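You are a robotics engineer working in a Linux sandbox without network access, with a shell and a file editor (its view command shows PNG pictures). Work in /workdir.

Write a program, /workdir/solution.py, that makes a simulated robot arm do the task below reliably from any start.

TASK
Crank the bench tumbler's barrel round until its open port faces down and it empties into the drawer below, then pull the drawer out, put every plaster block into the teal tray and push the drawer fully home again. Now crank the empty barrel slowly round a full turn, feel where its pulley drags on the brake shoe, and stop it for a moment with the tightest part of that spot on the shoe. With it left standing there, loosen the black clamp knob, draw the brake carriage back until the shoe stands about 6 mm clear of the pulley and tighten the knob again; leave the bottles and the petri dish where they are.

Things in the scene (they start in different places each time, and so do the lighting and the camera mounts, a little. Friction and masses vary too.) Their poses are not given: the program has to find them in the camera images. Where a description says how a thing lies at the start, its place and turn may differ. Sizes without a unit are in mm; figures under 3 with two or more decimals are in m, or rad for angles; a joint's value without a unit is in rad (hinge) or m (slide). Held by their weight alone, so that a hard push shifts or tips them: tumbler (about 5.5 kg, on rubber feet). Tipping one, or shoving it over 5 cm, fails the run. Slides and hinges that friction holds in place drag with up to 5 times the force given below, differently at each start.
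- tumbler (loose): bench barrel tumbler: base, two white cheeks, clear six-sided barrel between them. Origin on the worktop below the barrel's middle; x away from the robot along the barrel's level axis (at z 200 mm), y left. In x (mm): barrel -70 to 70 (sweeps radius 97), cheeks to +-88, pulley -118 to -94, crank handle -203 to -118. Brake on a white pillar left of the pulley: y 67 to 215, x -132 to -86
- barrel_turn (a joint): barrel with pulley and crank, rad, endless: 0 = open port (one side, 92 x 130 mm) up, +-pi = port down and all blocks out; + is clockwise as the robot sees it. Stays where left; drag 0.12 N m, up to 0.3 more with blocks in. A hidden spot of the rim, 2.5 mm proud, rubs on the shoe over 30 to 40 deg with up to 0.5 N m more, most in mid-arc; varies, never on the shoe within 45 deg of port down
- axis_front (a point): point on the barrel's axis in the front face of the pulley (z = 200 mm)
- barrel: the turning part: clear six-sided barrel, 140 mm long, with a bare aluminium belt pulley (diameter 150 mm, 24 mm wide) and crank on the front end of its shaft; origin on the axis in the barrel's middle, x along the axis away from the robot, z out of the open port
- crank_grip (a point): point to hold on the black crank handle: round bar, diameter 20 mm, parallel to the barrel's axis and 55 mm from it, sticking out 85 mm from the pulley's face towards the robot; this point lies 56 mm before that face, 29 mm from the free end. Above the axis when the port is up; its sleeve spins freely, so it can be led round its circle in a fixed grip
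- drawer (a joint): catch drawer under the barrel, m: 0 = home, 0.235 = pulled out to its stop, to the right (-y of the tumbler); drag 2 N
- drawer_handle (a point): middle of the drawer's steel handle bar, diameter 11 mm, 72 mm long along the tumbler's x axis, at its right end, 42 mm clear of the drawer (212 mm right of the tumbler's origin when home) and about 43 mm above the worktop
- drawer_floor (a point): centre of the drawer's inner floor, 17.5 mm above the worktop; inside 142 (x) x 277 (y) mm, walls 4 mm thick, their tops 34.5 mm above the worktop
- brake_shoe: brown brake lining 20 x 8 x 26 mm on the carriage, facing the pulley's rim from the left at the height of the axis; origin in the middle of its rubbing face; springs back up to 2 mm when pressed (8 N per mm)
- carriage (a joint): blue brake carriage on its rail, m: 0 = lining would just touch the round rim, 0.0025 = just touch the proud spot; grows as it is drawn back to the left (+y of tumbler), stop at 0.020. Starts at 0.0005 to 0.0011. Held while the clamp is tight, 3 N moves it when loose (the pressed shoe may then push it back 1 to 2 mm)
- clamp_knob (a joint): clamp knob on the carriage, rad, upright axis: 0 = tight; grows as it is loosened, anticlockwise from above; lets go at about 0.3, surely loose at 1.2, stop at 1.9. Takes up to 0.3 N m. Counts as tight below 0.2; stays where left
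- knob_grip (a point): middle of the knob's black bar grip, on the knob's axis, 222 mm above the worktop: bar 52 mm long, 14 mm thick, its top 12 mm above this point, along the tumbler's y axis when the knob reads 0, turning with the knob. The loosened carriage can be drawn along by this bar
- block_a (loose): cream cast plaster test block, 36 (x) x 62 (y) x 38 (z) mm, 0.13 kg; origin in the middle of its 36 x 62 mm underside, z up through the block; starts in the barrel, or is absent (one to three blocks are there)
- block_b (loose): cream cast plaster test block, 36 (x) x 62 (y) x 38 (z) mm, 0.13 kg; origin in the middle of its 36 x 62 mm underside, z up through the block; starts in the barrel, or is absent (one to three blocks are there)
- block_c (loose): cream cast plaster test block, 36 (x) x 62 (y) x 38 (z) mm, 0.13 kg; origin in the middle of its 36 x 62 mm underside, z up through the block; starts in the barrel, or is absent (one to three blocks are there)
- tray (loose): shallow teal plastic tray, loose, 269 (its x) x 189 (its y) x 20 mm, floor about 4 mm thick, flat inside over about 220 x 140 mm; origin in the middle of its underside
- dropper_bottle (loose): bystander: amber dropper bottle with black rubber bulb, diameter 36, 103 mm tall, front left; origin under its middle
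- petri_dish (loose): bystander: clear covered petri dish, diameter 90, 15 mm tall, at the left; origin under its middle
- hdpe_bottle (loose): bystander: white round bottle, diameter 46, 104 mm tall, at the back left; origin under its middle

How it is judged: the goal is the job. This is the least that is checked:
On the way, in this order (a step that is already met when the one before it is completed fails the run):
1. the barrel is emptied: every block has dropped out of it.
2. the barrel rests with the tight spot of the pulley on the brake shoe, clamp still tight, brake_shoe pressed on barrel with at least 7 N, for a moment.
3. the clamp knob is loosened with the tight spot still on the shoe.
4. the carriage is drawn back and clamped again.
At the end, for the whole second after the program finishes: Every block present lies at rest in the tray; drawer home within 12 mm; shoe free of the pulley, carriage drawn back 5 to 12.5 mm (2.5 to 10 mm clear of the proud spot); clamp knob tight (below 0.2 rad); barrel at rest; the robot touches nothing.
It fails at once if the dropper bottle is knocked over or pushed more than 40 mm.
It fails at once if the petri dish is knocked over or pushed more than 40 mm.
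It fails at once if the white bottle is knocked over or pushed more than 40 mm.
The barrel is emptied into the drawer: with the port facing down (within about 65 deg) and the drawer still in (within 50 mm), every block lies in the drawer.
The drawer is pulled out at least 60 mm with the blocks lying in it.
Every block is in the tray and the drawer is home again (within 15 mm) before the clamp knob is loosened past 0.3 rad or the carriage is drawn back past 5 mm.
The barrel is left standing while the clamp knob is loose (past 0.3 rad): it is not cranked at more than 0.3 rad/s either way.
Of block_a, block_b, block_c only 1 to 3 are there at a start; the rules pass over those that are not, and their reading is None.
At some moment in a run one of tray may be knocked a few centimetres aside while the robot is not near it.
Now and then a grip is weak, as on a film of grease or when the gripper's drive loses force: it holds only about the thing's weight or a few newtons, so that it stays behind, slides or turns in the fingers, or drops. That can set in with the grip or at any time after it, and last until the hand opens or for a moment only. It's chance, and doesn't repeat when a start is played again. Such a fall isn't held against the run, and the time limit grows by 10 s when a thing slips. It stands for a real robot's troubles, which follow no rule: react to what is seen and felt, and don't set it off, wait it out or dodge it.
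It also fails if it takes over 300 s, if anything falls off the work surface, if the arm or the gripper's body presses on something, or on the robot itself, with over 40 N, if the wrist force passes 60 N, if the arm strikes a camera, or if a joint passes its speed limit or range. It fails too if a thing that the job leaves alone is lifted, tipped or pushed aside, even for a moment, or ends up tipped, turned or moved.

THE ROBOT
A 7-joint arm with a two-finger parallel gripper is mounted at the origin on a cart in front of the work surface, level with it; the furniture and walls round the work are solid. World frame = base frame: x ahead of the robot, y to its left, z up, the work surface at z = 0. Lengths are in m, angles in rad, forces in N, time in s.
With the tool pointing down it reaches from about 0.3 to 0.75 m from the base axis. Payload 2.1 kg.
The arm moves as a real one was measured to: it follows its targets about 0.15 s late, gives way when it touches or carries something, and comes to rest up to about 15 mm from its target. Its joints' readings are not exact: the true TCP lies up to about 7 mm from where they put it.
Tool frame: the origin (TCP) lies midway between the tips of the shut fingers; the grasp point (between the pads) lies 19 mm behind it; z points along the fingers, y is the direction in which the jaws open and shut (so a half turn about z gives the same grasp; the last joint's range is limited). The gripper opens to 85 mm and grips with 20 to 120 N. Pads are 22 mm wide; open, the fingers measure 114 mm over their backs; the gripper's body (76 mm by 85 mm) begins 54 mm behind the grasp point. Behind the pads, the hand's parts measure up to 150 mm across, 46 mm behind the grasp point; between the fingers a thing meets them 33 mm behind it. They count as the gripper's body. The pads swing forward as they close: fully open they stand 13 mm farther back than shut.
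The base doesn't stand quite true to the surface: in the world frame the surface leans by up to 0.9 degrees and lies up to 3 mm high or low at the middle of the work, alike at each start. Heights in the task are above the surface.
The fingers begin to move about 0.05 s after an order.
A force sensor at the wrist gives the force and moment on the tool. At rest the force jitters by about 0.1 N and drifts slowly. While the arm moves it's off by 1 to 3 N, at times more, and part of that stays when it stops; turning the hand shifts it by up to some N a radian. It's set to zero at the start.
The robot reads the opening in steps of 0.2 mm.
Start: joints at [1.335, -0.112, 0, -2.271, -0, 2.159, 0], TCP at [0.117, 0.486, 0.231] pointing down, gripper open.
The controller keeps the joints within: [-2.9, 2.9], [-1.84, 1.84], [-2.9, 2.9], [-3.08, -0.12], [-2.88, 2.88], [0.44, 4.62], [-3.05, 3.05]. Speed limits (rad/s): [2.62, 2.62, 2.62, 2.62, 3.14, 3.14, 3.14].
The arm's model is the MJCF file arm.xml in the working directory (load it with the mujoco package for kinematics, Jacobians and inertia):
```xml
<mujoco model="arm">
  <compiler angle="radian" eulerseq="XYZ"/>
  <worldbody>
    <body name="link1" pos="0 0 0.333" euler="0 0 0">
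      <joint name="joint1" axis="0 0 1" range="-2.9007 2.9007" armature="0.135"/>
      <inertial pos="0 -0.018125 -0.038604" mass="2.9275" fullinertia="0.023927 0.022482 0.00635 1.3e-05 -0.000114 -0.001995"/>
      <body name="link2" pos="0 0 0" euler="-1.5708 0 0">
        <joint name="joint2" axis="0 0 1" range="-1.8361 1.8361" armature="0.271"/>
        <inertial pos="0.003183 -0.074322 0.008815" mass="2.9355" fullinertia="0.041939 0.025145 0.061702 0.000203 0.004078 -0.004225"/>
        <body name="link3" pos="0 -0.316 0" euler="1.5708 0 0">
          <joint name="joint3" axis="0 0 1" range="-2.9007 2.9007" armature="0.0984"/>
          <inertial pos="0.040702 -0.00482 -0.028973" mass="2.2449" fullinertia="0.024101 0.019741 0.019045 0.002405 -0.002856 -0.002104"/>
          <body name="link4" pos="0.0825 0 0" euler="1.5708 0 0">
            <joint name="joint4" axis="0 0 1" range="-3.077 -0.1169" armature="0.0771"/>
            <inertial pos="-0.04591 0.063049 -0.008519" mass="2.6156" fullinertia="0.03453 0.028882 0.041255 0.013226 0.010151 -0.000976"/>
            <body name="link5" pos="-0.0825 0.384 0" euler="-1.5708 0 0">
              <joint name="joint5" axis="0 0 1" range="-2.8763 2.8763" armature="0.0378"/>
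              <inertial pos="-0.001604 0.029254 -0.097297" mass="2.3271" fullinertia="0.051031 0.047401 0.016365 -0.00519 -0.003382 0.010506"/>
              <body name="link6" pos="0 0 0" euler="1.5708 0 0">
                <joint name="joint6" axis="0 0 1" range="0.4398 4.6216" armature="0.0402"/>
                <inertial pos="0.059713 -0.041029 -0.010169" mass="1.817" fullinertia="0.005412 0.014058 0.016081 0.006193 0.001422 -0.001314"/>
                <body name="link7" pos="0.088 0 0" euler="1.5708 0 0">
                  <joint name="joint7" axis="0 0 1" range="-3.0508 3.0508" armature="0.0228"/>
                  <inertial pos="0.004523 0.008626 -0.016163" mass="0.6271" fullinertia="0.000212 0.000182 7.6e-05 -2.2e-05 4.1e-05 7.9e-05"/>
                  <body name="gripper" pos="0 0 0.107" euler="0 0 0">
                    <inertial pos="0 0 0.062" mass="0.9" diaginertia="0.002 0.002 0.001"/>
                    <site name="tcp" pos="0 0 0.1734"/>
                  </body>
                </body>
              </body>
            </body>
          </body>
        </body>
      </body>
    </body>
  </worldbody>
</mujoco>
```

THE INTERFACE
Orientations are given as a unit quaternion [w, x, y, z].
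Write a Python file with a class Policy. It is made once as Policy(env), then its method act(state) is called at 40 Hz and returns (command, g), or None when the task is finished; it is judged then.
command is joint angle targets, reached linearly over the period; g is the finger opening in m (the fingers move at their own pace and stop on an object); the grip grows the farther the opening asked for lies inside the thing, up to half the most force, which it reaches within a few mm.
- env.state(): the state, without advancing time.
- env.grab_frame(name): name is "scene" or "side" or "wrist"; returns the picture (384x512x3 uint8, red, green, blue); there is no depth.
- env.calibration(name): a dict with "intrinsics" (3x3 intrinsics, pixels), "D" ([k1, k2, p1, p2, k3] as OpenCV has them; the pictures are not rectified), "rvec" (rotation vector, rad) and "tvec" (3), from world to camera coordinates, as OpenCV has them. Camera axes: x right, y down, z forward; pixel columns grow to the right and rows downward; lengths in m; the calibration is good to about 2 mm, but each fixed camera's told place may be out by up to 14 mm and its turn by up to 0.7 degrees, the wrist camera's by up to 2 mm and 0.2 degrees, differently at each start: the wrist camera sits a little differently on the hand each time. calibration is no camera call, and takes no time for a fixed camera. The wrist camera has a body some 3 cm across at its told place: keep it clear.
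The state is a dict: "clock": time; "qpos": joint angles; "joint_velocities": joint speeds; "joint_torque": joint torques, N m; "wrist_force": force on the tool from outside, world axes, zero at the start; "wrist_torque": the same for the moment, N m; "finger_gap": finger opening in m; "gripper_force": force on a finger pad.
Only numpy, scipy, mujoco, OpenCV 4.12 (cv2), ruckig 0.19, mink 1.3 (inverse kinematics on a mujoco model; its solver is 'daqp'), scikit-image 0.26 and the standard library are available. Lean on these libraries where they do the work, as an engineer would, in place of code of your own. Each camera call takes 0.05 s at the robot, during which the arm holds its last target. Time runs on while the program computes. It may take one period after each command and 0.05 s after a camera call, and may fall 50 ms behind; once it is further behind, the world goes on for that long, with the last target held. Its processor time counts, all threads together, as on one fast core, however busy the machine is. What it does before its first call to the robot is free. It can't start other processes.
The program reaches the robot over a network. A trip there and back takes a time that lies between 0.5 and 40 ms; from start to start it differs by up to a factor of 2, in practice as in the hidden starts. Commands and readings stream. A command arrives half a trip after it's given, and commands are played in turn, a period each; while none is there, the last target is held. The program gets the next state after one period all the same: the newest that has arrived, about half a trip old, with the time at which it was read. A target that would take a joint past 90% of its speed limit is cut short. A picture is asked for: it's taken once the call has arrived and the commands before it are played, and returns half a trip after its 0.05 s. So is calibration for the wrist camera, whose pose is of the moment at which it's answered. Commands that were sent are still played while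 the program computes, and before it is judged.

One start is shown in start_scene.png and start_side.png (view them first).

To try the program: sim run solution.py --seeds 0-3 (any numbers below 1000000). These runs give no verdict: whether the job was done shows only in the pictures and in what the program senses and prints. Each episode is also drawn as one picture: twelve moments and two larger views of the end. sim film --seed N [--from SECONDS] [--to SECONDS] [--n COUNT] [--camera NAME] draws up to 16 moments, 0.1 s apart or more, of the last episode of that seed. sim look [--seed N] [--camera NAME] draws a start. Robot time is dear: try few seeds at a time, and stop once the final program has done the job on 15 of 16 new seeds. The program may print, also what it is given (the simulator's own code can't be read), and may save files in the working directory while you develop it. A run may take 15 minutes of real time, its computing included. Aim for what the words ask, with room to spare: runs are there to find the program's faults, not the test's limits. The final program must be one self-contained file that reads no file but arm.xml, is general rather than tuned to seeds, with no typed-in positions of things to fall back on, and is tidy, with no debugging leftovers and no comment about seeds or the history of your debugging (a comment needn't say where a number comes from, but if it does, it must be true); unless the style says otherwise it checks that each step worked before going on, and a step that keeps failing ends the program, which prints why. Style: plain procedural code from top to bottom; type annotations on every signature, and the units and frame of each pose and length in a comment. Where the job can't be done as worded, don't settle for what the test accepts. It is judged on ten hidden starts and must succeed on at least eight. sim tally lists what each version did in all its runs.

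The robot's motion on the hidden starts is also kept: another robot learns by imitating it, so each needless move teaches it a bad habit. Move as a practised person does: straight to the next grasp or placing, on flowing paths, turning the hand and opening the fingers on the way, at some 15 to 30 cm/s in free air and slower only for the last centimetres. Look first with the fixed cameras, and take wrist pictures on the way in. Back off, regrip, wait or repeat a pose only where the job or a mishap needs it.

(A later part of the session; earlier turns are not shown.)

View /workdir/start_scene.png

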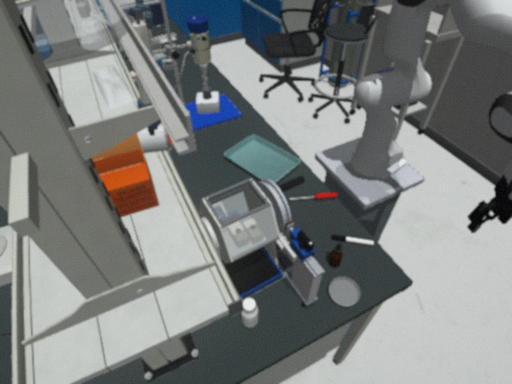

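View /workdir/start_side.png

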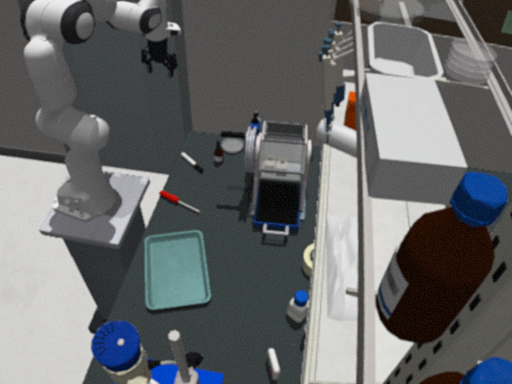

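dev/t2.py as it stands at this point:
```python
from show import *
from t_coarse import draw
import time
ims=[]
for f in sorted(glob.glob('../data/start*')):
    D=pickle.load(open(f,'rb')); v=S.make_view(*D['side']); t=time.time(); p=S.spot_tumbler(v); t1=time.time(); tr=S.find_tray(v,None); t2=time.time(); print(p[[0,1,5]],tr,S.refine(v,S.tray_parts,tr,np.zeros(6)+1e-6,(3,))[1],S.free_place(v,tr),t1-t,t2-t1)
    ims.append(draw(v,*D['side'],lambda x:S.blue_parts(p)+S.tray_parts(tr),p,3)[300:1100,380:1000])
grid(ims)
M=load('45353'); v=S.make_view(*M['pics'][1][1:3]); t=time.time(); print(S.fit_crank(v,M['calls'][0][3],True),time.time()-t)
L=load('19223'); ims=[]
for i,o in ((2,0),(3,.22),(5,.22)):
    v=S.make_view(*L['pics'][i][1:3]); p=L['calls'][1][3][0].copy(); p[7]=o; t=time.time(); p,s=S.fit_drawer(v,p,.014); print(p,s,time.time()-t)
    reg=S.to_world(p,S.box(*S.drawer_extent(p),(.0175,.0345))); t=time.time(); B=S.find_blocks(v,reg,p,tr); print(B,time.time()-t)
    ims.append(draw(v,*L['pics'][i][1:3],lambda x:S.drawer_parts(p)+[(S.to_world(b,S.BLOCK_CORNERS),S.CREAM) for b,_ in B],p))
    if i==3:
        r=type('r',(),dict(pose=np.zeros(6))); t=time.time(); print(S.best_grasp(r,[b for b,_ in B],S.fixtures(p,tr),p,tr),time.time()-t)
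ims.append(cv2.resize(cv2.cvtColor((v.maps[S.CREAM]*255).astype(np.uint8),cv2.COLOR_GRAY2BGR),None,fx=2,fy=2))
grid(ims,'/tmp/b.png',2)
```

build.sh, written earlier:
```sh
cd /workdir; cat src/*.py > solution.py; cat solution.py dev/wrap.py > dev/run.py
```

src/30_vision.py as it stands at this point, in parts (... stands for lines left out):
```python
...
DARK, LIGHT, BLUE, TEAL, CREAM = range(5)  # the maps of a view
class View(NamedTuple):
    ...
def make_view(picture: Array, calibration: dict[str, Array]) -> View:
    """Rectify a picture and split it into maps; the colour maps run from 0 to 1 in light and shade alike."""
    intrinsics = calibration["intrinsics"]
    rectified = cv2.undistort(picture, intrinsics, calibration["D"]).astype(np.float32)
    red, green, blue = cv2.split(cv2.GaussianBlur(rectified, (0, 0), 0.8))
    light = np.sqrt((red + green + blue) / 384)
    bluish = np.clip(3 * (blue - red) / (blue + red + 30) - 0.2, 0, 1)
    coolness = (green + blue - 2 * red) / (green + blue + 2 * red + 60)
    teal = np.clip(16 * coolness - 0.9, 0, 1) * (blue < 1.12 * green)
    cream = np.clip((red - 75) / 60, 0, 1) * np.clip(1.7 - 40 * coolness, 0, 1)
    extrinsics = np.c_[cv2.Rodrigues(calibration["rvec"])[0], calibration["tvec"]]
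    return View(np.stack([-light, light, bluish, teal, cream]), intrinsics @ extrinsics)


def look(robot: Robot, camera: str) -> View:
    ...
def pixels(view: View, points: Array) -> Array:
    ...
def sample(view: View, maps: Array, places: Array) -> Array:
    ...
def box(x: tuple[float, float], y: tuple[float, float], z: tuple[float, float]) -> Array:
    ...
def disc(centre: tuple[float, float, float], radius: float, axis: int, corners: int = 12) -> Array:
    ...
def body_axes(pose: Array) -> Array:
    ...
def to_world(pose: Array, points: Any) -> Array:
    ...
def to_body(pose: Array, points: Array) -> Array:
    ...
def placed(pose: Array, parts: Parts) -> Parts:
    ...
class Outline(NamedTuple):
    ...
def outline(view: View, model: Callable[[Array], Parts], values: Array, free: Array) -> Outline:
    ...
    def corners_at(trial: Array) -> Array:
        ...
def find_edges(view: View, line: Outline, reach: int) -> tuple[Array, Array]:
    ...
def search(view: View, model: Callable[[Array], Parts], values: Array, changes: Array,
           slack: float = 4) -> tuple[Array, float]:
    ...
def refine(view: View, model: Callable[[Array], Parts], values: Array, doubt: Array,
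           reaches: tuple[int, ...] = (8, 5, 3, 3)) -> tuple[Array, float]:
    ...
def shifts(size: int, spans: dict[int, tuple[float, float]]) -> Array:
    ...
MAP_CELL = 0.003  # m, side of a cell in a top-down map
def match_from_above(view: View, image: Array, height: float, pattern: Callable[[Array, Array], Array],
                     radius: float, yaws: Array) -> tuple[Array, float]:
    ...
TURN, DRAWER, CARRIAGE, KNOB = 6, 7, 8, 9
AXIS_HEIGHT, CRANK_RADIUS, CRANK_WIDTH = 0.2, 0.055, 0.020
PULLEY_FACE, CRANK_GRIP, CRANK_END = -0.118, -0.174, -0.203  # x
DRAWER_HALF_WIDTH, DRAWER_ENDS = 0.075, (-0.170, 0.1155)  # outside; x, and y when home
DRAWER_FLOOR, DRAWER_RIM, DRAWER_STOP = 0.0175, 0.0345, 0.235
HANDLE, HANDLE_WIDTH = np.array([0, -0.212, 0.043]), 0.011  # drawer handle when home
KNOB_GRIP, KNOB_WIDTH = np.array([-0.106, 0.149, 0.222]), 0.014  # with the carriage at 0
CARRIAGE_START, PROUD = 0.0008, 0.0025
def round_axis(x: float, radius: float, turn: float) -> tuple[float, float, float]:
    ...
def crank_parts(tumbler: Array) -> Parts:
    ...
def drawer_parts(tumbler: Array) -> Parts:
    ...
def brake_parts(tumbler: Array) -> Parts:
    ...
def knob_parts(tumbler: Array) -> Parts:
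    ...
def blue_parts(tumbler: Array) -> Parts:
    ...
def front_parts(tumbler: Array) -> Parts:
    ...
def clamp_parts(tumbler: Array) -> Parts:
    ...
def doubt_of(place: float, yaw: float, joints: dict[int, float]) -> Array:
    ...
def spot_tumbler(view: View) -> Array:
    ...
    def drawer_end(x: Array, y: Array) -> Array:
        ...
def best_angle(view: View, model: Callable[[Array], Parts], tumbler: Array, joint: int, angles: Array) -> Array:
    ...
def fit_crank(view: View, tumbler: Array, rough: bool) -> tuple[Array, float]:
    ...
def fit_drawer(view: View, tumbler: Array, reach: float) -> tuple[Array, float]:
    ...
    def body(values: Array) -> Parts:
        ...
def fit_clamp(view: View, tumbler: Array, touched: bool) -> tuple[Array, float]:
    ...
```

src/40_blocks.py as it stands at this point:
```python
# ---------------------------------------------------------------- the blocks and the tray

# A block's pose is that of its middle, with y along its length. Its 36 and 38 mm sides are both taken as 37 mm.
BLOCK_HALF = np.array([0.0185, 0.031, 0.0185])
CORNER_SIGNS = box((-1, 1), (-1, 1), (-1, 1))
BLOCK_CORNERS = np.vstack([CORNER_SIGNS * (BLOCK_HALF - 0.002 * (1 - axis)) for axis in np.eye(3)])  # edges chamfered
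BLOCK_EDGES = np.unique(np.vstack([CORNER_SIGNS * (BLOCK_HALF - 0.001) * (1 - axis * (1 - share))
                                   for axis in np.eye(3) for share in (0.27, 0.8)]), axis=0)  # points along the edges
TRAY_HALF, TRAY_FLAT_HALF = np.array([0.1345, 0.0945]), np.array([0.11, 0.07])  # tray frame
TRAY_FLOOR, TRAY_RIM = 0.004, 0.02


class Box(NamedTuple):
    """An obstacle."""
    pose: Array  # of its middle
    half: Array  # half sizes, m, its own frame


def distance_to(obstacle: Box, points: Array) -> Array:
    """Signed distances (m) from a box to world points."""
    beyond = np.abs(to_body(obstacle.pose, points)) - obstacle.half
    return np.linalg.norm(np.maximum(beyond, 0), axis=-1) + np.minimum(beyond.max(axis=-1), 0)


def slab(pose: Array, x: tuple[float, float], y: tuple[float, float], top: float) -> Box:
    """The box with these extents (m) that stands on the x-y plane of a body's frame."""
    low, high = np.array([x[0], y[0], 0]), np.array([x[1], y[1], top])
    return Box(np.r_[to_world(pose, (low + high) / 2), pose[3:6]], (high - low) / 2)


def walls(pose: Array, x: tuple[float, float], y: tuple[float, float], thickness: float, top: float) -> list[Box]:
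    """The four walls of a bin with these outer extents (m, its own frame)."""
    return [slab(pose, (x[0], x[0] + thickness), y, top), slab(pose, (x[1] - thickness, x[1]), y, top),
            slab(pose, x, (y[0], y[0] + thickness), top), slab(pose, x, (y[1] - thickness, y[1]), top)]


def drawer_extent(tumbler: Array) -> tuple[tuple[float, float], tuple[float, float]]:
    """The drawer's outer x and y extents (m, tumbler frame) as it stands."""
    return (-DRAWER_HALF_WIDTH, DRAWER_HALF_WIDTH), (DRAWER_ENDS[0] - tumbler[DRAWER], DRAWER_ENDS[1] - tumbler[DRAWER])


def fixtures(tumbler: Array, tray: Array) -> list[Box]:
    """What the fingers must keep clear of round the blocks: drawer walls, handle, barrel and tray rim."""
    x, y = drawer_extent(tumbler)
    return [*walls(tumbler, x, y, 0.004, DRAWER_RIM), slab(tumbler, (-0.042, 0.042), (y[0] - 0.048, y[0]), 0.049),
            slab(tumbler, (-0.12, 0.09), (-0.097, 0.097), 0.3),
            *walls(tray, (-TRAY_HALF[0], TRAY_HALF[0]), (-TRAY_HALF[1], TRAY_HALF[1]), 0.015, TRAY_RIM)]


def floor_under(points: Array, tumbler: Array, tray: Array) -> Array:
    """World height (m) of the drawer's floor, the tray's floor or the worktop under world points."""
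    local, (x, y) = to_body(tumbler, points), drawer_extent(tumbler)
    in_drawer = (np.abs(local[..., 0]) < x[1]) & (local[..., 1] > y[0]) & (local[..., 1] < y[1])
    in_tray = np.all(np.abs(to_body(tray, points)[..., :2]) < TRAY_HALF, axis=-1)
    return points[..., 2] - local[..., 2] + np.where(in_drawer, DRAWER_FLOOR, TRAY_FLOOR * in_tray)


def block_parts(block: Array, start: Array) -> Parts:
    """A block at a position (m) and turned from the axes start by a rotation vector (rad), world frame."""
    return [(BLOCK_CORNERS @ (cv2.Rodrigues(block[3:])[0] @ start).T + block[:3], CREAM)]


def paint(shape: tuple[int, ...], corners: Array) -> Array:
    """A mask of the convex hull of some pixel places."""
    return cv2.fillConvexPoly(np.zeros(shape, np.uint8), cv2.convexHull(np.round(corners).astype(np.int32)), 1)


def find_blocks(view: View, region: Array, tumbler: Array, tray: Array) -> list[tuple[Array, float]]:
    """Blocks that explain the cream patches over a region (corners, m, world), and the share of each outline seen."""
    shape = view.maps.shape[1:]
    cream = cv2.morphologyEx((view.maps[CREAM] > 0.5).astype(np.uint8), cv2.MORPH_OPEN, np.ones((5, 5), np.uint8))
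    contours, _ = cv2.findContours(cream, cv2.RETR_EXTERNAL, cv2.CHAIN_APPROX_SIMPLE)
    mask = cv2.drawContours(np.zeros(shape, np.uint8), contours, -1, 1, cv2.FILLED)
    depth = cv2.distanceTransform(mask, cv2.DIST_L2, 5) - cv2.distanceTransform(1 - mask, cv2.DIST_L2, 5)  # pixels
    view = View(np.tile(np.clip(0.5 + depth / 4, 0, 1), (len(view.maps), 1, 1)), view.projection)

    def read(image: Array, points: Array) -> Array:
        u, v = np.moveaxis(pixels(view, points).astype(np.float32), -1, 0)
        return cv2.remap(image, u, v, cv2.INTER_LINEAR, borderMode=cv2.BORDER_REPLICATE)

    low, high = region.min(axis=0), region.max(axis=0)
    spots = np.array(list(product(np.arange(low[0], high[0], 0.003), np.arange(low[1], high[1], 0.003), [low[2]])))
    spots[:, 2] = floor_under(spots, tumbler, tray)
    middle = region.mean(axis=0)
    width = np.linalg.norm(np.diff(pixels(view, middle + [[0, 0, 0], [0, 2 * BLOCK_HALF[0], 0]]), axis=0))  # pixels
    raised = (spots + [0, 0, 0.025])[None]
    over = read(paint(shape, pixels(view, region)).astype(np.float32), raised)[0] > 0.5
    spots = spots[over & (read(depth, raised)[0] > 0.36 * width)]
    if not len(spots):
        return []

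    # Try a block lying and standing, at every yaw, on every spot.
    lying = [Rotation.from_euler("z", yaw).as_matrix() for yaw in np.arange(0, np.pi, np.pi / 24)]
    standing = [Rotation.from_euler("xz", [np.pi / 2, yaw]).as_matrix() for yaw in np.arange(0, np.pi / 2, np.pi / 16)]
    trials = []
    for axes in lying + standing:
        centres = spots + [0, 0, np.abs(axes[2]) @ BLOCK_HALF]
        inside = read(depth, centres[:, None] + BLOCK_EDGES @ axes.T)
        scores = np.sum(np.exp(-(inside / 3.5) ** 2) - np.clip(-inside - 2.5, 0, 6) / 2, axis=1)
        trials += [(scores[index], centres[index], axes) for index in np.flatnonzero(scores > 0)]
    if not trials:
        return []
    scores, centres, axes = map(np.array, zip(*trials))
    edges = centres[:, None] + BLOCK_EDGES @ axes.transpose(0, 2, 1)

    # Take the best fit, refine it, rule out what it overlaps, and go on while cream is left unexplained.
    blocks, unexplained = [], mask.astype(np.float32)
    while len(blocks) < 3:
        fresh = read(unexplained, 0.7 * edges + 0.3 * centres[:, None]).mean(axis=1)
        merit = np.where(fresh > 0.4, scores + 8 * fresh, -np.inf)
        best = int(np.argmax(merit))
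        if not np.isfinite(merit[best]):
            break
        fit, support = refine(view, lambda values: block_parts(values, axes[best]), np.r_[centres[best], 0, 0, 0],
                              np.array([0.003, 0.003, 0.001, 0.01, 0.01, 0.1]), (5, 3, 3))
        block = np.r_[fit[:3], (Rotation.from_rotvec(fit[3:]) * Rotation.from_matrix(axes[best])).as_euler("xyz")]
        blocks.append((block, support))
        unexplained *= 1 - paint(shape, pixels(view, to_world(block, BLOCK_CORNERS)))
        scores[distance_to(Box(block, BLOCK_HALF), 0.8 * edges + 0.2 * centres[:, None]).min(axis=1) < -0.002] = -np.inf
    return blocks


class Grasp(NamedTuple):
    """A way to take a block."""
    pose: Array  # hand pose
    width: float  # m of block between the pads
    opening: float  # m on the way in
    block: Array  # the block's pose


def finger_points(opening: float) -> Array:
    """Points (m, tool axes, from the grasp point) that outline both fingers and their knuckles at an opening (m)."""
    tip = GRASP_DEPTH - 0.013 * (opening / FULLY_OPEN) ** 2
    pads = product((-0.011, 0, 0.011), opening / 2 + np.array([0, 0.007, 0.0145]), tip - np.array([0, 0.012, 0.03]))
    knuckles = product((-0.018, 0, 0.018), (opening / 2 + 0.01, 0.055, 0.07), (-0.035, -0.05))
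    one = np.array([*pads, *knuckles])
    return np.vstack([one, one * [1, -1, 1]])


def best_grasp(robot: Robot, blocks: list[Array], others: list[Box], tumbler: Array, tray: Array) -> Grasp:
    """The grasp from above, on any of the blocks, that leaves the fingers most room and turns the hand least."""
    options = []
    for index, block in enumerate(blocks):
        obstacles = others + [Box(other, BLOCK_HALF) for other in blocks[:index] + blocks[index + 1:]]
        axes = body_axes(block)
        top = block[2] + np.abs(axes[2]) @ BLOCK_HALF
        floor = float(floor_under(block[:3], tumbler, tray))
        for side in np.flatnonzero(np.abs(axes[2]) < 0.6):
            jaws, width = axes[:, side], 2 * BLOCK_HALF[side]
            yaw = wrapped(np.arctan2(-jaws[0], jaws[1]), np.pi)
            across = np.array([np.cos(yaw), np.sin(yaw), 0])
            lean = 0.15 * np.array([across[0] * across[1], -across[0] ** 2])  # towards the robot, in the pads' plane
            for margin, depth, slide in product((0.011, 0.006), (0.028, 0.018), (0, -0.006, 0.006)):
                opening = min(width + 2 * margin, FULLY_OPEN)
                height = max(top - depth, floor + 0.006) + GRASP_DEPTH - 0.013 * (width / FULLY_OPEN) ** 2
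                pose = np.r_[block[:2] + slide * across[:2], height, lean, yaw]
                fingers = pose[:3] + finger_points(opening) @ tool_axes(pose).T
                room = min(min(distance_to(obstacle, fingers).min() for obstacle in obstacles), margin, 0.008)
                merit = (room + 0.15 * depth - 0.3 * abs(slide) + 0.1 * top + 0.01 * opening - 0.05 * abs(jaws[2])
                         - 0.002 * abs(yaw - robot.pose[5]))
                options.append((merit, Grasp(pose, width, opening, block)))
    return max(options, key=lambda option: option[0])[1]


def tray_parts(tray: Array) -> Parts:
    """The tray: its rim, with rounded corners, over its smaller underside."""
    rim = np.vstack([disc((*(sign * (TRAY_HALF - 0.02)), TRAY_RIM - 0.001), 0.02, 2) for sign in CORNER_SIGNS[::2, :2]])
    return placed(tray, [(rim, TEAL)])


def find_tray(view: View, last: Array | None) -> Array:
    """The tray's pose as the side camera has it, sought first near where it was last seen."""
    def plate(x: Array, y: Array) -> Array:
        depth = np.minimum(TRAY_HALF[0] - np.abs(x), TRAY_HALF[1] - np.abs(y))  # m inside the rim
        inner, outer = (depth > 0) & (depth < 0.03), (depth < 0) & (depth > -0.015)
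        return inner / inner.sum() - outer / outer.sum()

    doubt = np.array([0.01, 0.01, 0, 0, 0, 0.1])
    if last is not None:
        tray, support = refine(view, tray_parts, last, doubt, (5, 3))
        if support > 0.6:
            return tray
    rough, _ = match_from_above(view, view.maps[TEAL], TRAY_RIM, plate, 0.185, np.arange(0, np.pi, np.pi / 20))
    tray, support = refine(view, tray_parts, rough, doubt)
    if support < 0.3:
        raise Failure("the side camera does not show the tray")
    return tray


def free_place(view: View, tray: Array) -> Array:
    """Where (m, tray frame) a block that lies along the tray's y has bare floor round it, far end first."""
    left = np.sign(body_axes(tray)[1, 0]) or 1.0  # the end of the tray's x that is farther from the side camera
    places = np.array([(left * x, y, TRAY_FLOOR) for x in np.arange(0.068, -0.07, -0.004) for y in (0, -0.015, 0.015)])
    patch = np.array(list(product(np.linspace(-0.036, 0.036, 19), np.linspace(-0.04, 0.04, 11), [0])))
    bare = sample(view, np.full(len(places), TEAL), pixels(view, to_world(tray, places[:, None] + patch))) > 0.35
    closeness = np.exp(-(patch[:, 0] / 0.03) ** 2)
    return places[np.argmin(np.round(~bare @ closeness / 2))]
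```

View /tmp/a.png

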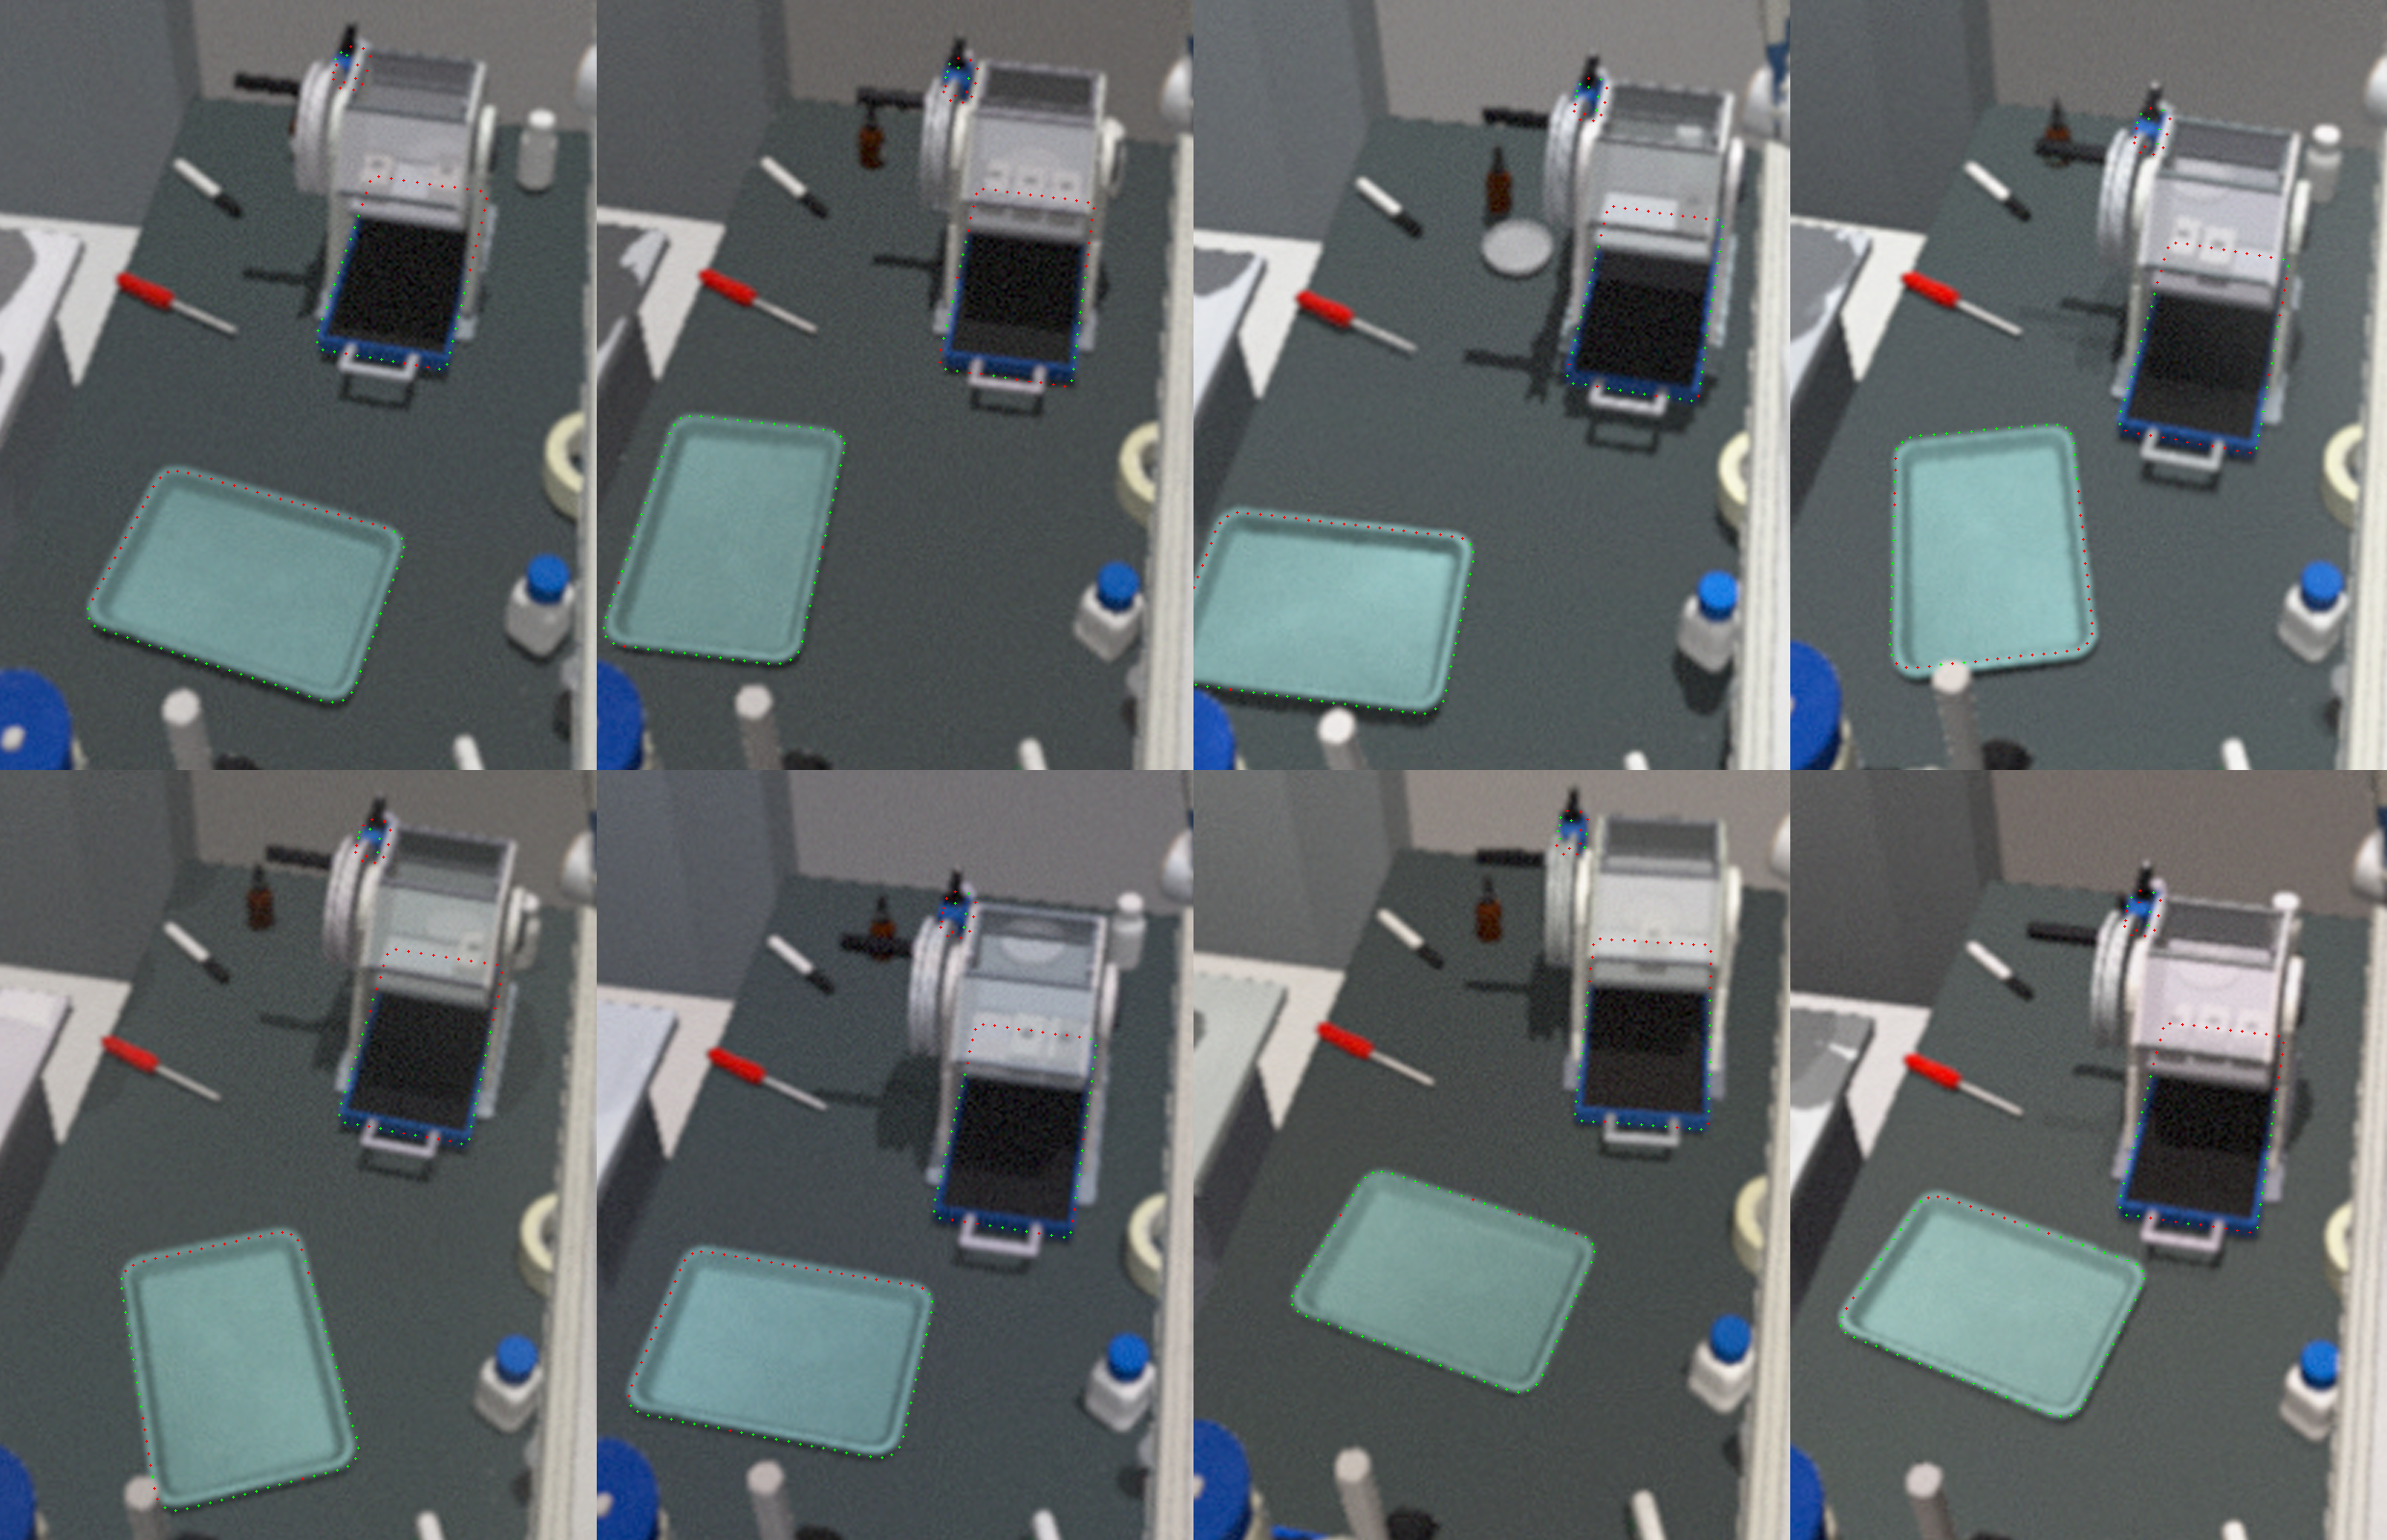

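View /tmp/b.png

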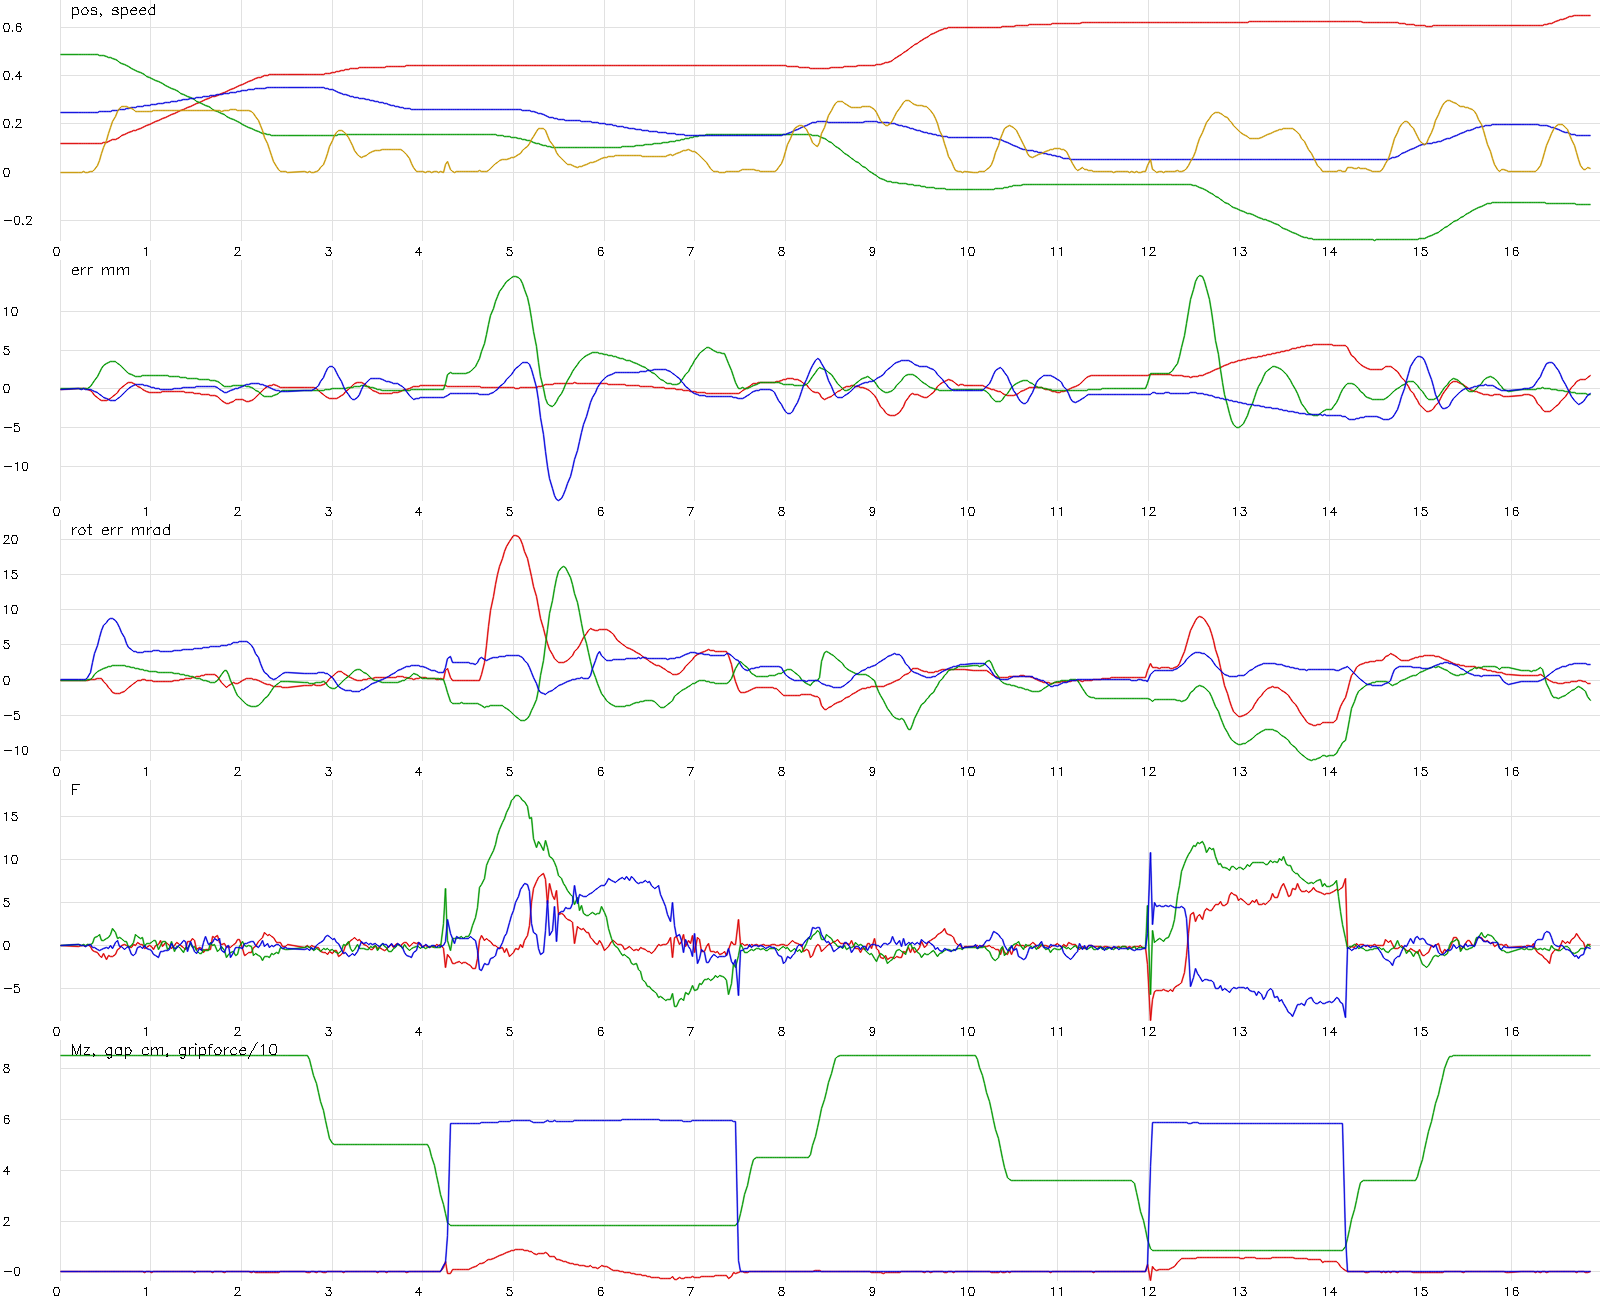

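```bash
cd /workdir; python - <<'E'
p='src/30_vision.py'; s=open(p).read()
s=s.replace("teal = np.clip(16 * coolness - 0.9, 0, 1) * (blue < 1.12 * green)","teal = np.clip((green - red - np.maximum(blue - green, 0)) / 40, 0, 1)")
s=s.replace("the colour maps run from 0 to 1 in light and shade alike","the colour maps run from 0 to 1")
open(p,'w').write(s)
p='src/40_blocks.py'; s=open(p).read()
s=s.replace('''    trials = []
    for axes in lying + standing:''','''    trials = []
    for axes in lying + standing:''')
s=s.replace("for index in np.flatnonzero(scores > 0)]","for index in np.argsort(-scores)[:120] if scores[index] > 0]")
open(p,'w').write(s)
E
sh dev/build.sh; cd dev; python t2.py
```

View /tmp/b.png

```text
[ 0.5612  0.1732 -0.08  ] [ 0.4583 -0.2918  0.      0.      0.      2.9676] 0.9324324324324325 [0.068 0.    0.004] 0.06324958801269531 0.06242680549621582
[ 0.62  0.15 -0.  ] [ 0.3746 -0.2673  0.      0.      0.      1.6231] 0.9571428571428572 [0.068 0.    0.004] 0.05755805969238281 0.054833173751831055
[ 0.662  0.174 -0.04 ] [ 0.3858 -0.3128  0.      0.      0.      0.0224] 0.9594594594594594 [0.068 0.    0.004] 0.055521488189697266 0.058672428131103516
[ 0.596  0.075 -0.02 ] [ 0.4195 -0.2629  0.      0.      0.      1.89  ] 0.7464788732394366 [0.068 0.    0.004] 0.055767059326171875 0.05794548988342285
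[ 0.602  0.174 -0.04 ] [ 0.4748 -0.3127  0.      0.      0.      2.0028] 0.9178082191780822 [0.068 0.    0.004] 0.058649301528930664 0.05955171585083008
[ 0.626  0.063 -0.02 ] [ 0.4272 -0.2866  0.      0.      0.     -0.033 ] 0.9444444444444444 [-0.068  0.     0.004] 0.05582904815673828 0.05626869201660156
[0.6218 0.1582 0.08  ] [ 0.4627 -0.244   0.      0.      0.      2.9438] 1.0 [0.068 0.    0.004] 0.058019161224365234 0.05747103691101074
[ 0.593  0.069 -0.   ] [ 0.413  -0.2331  0.      0.      0.      2.9286] 0.6857142857142857 [0.068 0.    0.004] 0.05894041061401367 0.05071139335632324
(array([ 0.6197,  0.1595,  0.0053, -0.0037, -0.0015, -0.0693,  0.0198,  0.    ,  0.0008,  0.    ]), 0.7350427350427351) 0.3182554244995117
[ 0.6157  0.1514  0.0029 -0.0051 -0.0003  0.0112 -0.0643 -0.0081  0.0008  0.    ] 0.46551724137931033 0.012336254119873047
[(array([ 0.6558,  0.1273,  0.039 , -0.0002, -0.0002,  0.0001]), 0.19540229885057472), (array([ 0.6146,  0.1281,  0.0391, -0.0001, -0.    ,  0.0067]), 0.14893617021276595), (array([ 0.6915,  0.1397,  0.034 ,  1.5709, -0.    ,  0.7623]), 0.07692307692307693)] 0.354933500289917
[ 0.6174  0.1514  0.0018 -0.0036 -0.0011  0.0083 -0.0643  0.2234  0.0008  0.    ] 0.7839506172839507 0.01282644271850586
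[(array([ 0.6594, -0.1039,  0.0387, -0.0001, -0.    ,  0.004 ]), 0.5692307692307692), (array([ 0.5783, -0.1062,  0.0386, -0.0002,  0.0002,  0.0086]), 0.6764705882352942), (array([ 0.6187, -0.1026,  0.0387, -0.0004, -0.    ,  0.0105]), 0.3582089552238806)] 0.1387042999267578
Grasp(pose=array([ 0.6594, -0.1039,  0.0413,  0.0006, -0.15  ,  0.004 ]), width=np.float64(0.062), opening=np.float64(0.08399999999999999), block=array([ 0.6594, -0.1039,  0.0387, -0.0001, -0.    ,  0.004 ])) 0.06321001052856445
[ 0.6153  0.1514  0.006  -0.0057 -0.0007  0.0069 -0.0643  0.2192  0.0008  0.    ] 0.31446540880503143 0.012438058853149414
[(array([ 0.6566, -0.1032,  0.0434,  0.    , -0.0001, -0.0044]), 0.4050632911392405), (array([ 0.5762, -0.106 ,  0.0434, -0.    , -0.0001,  0.0023]), 0.45348837209302323), (array([ 0.6193, -0.1001,  0.0434, -0.0001, -0.0001,  0.0041]), 0.4578313253012048)] 0.08828949928283691
```

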